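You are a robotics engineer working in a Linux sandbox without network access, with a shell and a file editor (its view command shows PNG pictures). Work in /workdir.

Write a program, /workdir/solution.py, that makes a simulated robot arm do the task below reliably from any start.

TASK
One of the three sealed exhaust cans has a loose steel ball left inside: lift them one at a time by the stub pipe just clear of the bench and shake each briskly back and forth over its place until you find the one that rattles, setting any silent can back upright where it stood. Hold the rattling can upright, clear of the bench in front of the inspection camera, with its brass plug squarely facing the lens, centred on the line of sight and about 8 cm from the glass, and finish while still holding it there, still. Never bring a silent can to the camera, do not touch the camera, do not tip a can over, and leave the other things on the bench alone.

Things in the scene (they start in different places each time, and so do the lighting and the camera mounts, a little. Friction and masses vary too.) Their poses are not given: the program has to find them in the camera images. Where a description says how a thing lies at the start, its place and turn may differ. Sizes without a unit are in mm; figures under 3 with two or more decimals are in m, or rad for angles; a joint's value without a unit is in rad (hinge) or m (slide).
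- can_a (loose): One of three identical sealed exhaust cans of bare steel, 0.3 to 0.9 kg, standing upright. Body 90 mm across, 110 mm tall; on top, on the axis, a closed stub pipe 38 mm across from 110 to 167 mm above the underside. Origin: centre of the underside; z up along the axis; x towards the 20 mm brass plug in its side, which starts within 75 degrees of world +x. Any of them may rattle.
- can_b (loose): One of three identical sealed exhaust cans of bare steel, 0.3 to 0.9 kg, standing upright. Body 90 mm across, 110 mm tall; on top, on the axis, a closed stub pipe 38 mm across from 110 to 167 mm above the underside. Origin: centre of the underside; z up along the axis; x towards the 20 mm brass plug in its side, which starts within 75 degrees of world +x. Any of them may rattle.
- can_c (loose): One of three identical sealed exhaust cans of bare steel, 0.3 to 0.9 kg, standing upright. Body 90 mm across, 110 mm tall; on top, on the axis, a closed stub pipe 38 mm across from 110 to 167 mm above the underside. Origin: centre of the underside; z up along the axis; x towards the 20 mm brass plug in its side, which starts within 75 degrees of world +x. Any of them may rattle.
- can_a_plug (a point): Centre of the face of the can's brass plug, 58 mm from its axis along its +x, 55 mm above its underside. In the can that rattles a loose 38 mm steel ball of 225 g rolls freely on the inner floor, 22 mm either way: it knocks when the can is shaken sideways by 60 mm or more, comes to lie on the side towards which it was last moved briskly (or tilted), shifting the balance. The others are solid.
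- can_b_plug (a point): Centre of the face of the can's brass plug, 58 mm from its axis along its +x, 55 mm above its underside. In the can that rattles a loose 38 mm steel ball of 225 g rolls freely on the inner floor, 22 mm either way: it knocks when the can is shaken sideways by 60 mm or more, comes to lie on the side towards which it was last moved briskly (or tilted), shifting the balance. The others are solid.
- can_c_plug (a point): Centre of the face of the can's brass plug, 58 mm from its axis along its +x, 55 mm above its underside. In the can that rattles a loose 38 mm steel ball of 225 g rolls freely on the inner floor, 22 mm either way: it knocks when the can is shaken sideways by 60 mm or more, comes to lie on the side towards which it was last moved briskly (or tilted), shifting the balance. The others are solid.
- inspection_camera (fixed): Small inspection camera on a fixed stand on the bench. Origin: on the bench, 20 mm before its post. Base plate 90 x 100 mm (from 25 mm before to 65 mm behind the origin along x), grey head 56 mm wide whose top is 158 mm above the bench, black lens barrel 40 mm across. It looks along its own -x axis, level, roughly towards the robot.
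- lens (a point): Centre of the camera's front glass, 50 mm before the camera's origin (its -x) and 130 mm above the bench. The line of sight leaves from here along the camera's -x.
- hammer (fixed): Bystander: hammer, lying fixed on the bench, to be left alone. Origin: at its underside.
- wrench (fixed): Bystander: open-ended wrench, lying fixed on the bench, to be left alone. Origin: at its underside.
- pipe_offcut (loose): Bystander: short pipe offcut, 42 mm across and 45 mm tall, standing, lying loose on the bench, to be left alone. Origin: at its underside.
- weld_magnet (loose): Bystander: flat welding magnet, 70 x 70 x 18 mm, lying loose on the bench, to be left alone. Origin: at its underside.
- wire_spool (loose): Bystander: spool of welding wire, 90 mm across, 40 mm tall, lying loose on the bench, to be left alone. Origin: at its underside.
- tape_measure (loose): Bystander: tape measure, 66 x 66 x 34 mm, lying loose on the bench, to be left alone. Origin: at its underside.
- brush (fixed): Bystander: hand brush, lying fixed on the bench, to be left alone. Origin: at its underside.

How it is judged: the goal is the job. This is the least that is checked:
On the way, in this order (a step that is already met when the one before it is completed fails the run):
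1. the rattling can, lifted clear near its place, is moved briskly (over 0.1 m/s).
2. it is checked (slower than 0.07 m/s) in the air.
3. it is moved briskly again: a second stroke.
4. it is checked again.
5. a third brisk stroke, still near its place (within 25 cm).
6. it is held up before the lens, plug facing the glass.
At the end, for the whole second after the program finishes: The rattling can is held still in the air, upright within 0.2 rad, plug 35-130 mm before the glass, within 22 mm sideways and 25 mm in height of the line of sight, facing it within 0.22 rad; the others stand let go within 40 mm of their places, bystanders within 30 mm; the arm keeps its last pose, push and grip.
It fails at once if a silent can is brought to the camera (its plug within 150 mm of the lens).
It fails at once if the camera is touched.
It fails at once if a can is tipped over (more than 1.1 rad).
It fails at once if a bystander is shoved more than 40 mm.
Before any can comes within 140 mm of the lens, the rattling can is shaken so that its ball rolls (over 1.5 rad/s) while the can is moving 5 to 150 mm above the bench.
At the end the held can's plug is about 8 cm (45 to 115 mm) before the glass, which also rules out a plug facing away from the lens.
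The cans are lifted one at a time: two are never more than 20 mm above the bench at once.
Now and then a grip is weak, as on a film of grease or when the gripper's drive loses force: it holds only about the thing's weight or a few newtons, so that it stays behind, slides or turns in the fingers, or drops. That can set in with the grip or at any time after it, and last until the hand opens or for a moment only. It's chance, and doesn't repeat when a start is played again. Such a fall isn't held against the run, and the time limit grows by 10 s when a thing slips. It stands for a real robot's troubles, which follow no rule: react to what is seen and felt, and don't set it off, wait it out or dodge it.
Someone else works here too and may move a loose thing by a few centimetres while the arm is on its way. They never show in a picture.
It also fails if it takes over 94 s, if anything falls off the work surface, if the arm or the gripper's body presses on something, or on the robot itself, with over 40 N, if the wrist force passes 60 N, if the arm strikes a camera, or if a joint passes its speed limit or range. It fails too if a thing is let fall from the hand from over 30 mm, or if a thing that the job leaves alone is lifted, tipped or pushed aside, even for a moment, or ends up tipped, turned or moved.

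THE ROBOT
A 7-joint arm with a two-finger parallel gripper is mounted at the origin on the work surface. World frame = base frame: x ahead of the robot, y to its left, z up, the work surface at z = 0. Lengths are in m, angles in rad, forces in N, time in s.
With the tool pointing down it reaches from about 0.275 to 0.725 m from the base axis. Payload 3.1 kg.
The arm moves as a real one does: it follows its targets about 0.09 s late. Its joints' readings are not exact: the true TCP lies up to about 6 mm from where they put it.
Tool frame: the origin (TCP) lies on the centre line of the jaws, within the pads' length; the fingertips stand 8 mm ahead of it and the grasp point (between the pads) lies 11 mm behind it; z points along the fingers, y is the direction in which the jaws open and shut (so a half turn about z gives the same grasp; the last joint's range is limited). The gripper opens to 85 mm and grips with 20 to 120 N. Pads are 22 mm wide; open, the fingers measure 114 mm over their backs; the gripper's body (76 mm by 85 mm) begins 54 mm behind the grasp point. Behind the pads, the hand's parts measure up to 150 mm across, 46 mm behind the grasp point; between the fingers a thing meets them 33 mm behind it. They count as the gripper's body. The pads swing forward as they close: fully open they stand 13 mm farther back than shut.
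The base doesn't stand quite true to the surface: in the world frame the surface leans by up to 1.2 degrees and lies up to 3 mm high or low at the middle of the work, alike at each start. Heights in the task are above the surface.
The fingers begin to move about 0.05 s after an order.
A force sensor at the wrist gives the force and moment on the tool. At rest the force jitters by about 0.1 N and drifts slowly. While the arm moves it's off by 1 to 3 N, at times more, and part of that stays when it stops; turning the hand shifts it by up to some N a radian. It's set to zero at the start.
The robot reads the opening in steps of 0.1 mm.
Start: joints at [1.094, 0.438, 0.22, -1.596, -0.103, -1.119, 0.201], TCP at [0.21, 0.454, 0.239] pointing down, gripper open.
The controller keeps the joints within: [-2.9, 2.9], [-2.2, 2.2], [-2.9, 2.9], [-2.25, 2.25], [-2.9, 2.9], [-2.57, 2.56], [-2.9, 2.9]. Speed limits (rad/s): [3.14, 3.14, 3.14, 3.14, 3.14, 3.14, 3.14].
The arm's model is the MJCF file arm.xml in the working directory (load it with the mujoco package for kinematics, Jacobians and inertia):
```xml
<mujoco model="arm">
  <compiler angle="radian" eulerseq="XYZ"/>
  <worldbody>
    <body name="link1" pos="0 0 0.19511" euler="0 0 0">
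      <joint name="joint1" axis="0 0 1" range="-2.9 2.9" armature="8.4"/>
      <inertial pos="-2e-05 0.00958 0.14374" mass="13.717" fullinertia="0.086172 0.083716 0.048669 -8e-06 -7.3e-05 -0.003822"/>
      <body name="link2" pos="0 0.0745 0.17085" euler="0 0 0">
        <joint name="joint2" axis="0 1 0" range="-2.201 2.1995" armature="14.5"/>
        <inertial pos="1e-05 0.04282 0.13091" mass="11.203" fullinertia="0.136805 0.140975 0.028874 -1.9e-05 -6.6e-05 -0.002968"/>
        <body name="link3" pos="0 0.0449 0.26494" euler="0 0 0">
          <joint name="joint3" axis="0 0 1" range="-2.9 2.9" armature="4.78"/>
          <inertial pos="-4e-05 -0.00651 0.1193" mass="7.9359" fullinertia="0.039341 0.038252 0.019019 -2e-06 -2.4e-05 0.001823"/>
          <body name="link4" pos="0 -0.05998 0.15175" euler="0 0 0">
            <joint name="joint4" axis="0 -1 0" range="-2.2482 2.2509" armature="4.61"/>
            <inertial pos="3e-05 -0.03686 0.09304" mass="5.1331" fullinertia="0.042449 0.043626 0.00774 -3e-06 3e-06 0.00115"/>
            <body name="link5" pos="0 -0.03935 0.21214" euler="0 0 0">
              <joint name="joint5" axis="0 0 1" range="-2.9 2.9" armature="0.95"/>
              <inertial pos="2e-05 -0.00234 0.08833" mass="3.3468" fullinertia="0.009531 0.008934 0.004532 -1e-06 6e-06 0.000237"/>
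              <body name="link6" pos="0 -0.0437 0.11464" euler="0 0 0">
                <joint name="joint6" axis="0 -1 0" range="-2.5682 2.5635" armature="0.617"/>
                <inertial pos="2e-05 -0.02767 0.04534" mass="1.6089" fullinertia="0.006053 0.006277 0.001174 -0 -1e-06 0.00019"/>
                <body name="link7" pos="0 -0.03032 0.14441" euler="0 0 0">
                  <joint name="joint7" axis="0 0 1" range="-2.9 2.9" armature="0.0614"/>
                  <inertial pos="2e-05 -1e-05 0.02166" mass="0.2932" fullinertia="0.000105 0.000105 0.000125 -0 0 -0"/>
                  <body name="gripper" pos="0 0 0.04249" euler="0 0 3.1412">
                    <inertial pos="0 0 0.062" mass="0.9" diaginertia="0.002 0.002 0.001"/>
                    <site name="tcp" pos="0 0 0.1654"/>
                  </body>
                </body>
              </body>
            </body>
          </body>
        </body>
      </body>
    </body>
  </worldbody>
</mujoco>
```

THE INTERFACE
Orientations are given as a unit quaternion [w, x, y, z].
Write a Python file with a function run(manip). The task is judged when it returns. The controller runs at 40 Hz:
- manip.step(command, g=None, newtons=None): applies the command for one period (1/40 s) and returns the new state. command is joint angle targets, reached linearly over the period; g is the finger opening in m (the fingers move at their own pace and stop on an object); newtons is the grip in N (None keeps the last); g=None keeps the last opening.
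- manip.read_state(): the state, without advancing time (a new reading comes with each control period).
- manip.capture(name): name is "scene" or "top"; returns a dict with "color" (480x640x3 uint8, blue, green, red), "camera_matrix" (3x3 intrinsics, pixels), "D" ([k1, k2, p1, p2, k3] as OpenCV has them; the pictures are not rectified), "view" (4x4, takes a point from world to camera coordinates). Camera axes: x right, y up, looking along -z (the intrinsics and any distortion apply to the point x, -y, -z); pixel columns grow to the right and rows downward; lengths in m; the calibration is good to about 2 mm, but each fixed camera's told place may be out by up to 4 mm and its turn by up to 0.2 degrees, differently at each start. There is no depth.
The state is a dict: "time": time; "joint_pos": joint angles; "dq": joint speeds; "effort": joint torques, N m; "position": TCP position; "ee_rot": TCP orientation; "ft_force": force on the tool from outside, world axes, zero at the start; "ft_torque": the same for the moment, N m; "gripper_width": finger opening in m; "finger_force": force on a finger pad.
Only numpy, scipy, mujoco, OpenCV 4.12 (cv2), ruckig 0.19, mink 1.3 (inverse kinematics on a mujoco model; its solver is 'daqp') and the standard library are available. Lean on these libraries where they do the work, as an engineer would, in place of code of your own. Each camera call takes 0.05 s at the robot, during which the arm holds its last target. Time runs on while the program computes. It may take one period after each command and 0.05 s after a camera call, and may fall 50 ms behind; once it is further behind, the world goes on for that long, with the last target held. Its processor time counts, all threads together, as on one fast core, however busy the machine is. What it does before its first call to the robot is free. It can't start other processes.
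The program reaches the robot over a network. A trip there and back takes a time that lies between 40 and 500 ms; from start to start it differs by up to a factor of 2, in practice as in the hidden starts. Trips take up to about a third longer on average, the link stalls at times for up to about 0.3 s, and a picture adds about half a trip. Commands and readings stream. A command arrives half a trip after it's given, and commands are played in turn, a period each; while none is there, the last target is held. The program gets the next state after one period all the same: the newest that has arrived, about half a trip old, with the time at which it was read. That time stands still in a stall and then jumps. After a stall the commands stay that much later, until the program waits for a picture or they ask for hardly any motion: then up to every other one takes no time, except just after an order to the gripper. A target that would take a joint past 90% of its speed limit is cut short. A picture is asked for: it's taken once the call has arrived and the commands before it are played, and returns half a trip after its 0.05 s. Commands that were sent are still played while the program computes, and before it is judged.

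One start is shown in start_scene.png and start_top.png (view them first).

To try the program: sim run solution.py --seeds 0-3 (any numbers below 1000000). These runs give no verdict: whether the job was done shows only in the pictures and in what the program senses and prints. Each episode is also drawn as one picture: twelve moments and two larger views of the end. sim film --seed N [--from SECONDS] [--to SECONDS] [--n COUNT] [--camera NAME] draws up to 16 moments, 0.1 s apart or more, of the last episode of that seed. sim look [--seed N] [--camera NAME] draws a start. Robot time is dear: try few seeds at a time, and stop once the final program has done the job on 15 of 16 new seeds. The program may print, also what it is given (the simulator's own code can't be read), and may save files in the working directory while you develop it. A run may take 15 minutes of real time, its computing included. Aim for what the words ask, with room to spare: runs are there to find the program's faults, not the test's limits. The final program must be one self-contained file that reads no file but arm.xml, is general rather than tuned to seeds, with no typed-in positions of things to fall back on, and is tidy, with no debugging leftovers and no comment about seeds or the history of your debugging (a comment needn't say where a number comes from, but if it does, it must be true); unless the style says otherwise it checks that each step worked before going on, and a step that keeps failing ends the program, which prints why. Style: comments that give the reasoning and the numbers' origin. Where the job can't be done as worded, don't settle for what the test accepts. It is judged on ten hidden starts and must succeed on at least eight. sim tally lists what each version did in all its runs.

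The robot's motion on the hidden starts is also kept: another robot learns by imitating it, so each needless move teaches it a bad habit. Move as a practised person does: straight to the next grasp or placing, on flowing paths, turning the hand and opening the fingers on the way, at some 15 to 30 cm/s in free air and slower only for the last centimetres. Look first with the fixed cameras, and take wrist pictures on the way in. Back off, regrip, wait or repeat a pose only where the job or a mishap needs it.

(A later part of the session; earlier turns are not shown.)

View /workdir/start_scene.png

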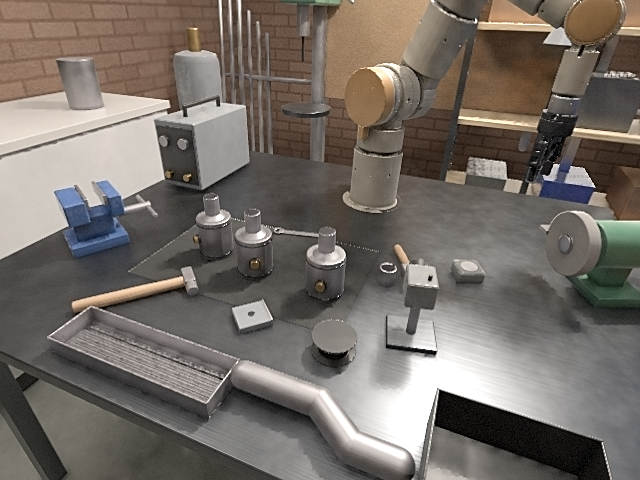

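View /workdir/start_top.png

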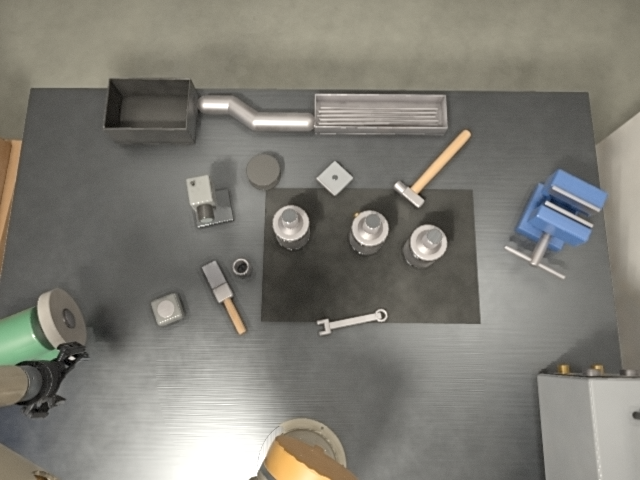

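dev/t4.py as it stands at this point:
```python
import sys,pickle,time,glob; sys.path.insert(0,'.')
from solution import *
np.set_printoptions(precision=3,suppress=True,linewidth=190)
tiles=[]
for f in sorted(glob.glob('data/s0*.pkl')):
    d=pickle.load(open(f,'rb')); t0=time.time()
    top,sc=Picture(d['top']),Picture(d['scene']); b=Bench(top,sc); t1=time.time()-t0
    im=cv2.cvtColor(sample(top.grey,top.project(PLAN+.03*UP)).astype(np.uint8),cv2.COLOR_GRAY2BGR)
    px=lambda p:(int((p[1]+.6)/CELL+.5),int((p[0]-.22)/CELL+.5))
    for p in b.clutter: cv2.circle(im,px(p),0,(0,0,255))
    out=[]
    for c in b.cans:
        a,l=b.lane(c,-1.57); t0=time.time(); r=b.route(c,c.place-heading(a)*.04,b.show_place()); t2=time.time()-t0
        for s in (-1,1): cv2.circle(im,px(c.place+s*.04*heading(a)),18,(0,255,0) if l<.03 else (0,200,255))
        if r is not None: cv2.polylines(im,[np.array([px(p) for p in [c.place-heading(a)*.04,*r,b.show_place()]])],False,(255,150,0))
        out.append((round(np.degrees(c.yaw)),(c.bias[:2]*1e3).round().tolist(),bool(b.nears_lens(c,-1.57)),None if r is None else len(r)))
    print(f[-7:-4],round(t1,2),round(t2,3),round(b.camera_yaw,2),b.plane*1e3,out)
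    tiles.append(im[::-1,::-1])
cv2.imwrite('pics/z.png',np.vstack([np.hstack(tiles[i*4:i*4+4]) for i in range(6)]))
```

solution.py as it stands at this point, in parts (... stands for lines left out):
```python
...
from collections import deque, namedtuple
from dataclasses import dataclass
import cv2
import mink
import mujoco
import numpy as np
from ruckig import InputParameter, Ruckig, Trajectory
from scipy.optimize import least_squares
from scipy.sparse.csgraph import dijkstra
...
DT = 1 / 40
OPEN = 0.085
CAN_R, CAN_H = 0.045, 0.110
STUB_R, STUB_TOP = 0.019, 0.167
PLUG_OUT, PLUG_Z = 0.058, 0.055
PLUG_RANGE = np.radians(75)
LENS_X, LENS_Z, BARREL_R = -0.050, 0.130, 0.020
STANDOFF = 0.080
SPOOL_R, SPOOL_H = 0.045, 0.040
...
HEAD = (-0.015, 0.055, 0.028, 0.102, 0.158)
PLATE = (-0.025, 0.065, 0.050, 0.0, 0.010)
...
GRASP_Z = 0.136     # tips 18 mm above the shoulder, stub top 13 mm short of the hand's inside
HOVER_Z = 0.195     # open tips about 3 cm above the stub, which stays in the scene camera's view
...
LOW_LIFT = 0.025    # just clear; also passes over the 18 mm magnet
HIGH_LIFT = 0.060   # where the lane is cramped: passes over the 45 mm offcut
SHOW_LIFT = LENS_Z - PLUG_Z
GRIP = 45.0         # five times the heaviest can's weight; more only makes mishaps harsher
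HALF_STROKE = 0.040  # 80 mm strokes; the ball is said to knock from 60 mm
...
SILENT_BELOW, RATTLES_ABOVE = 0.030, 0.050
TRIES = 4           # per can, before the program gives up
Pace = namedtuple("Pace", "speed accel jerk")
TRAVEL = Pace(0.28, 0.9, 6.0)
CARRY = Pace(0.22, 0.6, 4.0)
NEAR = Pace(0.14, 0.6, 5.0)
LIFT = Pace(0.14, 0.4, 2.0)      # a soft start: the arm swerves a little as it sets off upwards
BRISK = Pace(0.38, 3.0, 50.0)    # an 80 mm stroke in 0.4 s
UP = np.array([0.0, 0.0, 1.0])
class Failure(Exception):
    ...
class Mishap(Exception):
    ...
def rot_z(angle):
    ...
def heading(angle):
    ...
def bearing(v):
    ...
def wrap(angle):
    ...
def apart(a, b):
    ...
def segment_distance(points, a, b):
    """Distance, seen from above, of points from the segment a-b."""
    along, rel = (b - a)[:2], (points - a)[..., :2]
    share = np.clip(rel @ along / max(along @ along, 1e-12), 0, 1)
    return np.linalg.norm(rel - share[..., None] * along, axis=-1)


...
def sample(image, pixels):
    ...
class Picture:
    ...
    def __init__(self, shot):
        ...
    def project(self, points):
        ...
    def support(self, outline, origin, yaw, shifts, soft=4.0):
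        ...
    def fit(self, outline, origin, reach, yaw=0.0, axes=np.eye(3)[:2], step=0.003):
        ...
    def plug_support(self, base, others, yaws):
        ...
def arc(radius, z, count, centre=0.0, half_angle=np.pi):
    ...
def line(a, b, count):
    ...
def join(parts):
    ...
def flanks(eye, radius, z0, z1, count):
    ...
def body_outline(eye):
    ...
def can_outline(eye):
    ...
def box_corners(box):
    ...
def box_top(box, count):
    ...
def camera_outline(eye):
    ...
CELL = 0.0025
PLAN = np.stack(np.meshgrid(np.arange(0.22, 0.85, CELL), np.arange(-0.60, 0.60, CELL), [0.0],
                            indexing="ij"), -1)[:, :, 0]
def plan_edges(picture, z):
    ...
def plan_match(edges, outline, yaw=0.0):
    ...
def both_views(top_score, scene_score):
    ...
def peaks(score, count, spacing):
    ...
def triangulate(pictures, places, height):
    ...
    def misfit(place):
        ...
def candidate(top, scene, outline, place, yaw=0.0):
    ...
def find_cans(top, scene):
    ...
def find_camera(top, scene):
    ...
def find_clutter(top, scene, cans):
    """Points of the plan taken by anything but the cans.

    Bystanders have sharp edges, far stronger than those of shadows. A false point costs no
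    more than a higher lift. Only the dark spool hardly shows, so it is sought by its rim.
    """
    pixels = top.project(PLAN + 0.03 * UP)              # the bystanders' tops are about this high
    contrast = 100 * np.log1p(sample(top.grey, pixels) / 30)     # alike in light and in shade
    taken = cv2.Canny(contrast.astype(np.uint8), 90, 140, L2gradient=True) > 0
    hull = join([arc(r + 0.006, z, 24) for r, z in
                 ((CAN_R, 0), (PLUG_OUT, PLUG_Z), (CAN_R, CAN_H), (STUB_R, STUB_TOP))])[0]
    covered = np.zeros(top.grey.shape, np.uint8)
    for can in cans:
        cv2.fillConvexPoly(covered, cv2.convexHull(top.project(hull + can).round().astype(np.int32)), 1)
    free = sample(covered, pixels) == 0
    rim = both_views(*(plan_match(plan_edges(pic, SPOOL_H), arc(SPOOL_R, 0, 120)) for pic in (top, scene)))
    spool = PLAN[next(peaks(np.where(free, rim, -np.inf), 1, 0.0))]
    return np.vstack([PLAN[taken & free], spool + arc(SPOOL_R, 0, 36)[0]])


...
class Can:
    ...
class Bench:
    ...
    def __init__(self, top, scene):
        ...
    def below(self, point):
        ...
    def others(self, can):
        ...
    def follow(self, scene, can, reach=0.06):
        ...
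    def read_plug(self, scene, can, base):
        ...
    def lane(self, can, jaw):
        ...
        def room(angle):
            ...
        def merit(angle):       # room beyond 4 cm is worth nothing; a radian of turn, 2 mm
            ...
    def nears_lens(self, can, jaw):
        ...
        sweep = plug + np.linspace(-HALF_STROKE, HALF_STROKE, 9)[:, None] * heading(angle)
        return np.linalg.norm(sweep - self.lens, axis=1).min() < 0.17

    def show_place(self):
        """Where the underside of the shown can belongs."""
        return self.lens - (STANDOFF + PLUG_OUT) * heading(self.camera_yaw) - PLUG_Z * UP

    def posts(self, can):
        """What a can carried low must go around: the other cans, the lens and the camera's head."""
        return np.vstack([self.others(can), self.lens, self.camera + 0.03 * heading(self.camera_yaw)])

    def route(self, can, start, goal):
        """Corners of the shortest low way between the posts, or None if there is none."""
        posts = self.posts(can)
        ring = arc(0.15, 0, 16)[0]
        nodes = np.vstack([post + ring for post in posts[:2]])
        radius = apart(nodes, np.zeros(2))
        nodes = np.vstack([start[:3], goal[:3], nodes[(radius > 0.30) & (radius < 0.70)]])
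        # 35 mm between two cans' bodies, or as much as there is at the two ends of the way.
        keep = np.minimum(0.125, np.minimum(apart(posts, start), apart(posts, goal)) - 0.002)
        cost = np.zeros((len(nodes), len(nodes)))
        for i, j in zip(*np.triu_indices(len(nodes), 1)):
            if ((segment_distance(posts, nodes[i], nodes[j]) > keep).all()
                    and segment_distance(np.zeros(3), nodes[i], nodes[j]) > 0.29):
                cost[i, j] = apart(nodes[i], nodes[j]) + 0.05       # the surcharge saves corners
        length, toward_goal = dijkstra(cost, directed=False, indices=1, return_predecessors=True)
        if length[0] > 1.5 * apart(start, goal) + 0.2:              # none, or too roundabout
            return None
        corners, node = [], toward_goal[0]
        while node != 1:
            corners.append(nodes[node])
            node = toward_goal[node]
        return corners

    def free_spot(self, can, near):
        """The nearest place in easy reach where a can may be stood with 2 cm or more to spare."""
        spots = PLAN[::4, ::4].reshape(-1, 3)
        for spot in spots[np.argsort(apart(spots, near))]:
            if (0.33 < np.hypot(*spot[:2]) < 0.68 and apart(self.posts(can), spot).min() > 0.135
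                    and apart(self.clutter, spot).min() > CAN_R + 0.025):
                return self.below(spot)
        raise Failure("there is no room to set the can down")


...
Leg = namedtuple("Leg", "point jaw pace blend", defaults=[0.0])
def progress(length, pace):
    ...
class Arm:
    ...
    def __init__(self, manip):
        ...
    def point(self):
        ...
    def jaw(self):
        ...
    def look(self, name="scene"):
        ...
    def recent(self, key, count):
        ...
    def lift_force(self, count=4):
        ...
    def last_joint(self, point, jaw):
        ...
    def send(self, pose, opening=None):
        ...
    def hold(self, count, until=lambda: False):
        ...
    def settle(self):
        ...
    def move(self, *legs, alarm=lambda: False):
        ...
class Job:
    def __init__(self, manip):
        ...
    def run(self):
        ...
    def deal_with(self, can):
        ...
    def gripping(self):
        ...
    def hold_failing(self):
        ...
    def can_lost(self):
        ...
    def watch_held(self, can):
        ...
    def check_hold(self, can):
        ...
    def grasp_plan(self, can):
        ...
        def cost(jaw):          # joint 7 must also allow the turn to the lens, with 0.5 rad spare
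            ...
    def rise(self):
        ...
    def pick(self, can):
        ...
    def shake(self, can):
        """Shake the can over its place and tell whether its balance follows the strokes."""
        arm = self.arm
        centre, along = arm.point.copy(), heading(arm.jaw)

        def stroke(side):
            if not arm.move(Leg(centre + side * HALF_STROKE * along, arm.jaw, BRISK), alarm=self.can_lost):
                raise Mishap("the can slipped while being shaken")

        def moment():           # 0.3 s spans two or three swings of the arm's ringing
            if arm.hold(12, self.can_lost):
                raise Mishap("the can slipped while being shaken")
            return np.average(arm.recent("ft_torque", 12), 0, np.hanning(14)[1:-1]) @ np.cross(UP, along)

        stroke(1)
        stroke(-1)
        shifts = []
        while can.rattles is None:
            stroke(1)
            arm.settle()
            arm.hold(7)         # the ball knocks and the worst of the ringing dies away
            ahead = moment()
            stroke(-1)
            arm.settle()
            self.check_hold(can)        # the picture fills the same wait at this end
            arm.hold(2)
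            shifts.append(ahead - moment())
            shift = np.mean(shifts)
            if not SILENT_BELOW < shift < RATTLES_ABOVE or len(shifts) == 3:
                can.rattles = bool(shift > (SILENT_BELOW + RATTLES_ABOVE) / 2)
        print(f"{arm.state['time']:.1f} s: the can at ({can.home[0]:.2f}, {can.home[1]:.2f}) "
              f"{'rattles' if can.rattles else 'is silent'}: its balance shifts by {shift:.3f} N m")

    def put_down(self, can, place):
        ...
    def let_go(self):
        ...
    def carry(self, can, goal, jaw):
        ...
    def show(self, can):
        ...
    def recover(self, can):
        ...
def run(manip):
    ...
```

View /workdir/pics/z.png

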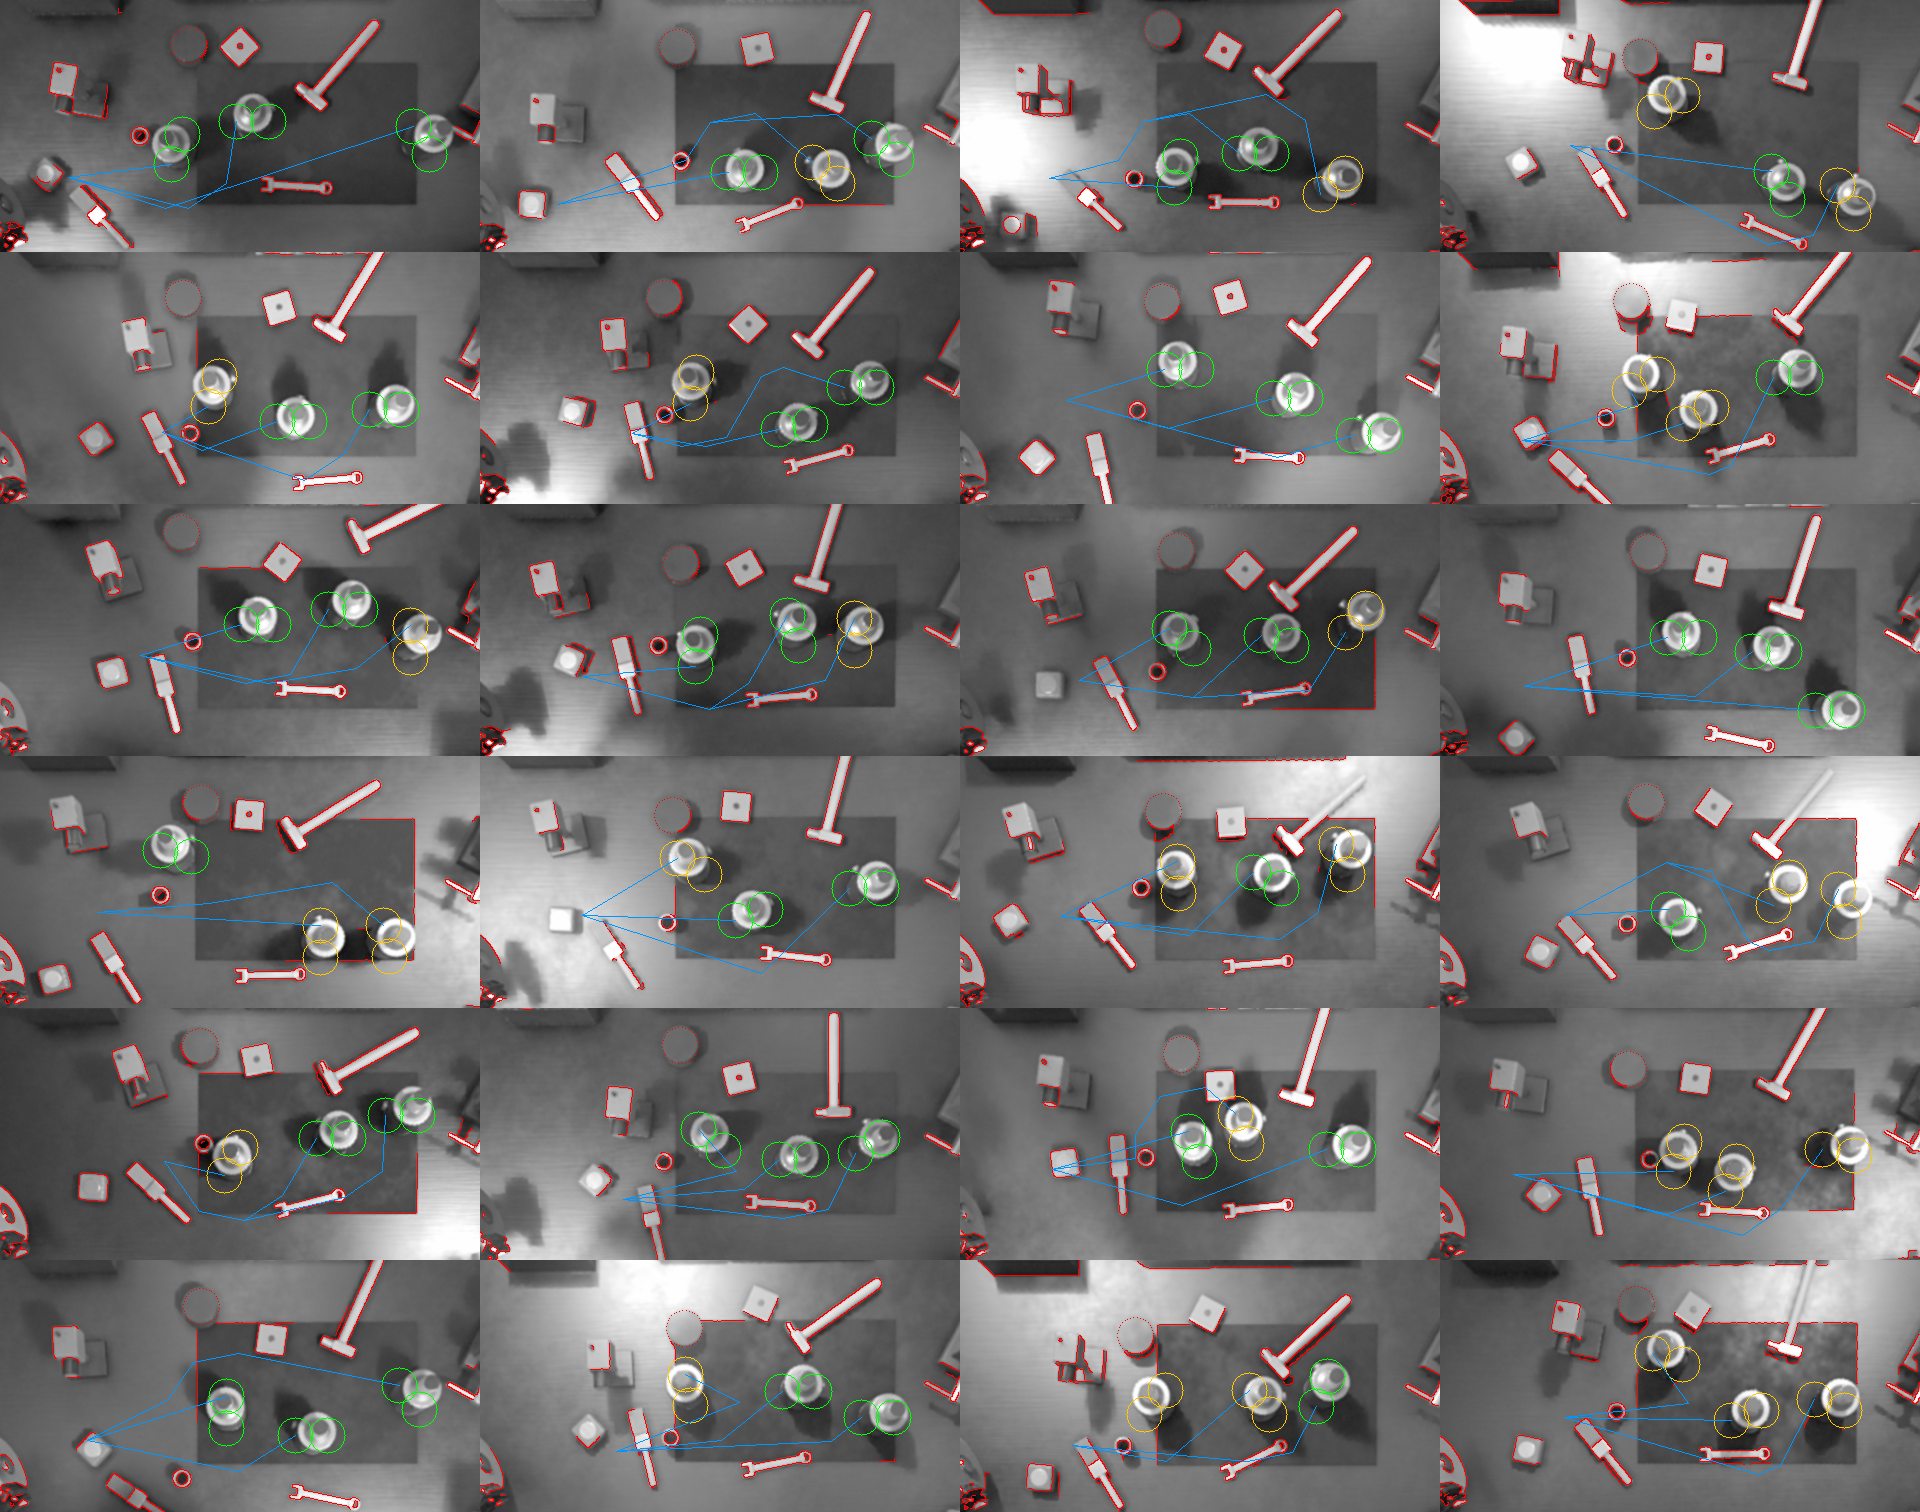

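```bash
cd /workdir; cat > dev/t5.py <<'E'
import sys,pickle; sys.path.insert(0,'.')
from solution import *
d=pickle.load(open('data/s001.pkl','rb')); top,sc=Picture(d['top']),Picture(d['scene'])
for a,b in (((492,221),(168,215)),((552,243),(148,195)),((522,233),(160,205))):
    r=least_squares(lambda p:np.r_[top.project(p)-a,sc.project(p)-b],[.5,-.5,.1]); print(r.x.round(3),r.fun.round(1))
E
python dev/t5.py
python - <<'E'
import re
s=open('/workdir/solution.py').read()
old=s[s.index("    def posts(self, can):"):s.index("    def free_spot")]
new='''    def posts(self, can):
        """What a can carried low must go around, and how far its axis is to keep from each.

        That leaves 35 mm to the other cans' bodies and 30 mm between plug and barrel or head.
        """
        head = self.camera + (HEAD[0] + HEAD[1]) / 2 * heading(self.camera_yaw)
        return np.vstack([self.others(can), self.lens, head]), np.array([0.125, 0.125, 0.110, 0.133])

    def route(self, can, start, goal):
        """Corners of the shortest low way between the posts, or None if there is no fair one."""
        posts, keep = self.posts(can)
        keep = np.minimum(keep, np.minimum(apart(posts, start), apart(posts, goal)) - 0.002)
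        nodes = np.vstack([post + arc(r, 0, 16)[0] for post in posts[:3] for r in (0.14, 0.19)])
        nodes = np.vstack([start[:3], goal[:3], nodes[apart(nodes, np.zeros(2)) < 0.70]])
        cost = np.zeros((len(nodes), len(nodes)))       # zero stands for no link
        for i, node in enumerate(nodes):
            # The arm reaches no nearer than 0.275 m to its base, which so counts as a post too.
            clear = [segment_distance(post, node, nodes) > radius
                     for post, radius in (*zip(posts, keep), (np.zeros(3), 0.29))]
            cost[i] = np.all(clear, 0) * (apart(node, nodes) + 0.05)    # the surcharge saves corners
        length, toward_goal = dijkstra(cost, indices=1, return_predecessors=True)
        if length[0] > apart(start, goal) + 0.33:       # lifting over the cans would be shorter
            return None
        corners, node = [], toward_goal[0]
        while node != 1:
            corners.append(nodes[node])
            node = toward_goal[node]
        return corners

'''
s=s.replace(old,new)
s=s.replace('''    share = np.clip(rel @ along / max(along @ along, 1e-12), 0, 1)
''','''    share = np.clip((rel * along).sum(-1) / ((along * along).sum(-1) + 1e-12), 0, 1)
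''').replace('along, rel = (b - a)[:2], (points','along, rel = (b - a)[..., :2], (points')
s=s.replace('''        spots = PLAN[::4, ::4].reshape(-1, 3)
''','''        spots = PLAN[::4, ::4].reshape(-1, 3)
        posts, keep = self.posts(can)
''').replace("apart(self.posts(can), spot).min() > 0.135","(apart(posts, spot) > keep + 0.01).all()")
s=s.replace('''        centre, along = arm.point.copy(), heading(arm.jaw)
''','''        centre, along = arm.point.copy(), heading(arm.jaw)
        if along @ (self.bench.show_place() - centre) > 0:
            along = -along      # so the last stroke already heads for the camera
''')
s=s.replace('''    contrast = 100 * np.log1p(sample(top.grey, pixels) / 30)     # alike in light and in shade
''','''    flat = sample(cv2.GaussianBlur(top.bgr, (0, 0), 0.7), pixels)
    contrast = 100 * np.log1p(flat / 30)                # alike in light and in shade
''')
open('/workdir/solution.py','w').write(s)
E
sed -i 's/a,l=b.lane(c,-1.57);/a,l=b.lane(c,-1.57); a=a+np.pi*(heading(a)@(b.show_place()-c.place)>0);/' dev/t4.py; python dev/t4.py | cut -c1-20 | head -3
```

View /workdir/pics/z.png

```text
[ 0.523 -0.498  0.076] [ 0.4 -0.4  0.6  0.2]
[ 0.451 -0.634  0.081] [ 1.  -1.1  1.8  0.5]
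[ 0.483 -0.564  0.076] [ 0.1 -0.1  0.1  0. ]
000 0.96 0.011 -0.17
001 0.9 0.016 -0.05 
002 0.88 0.015 0.03
```

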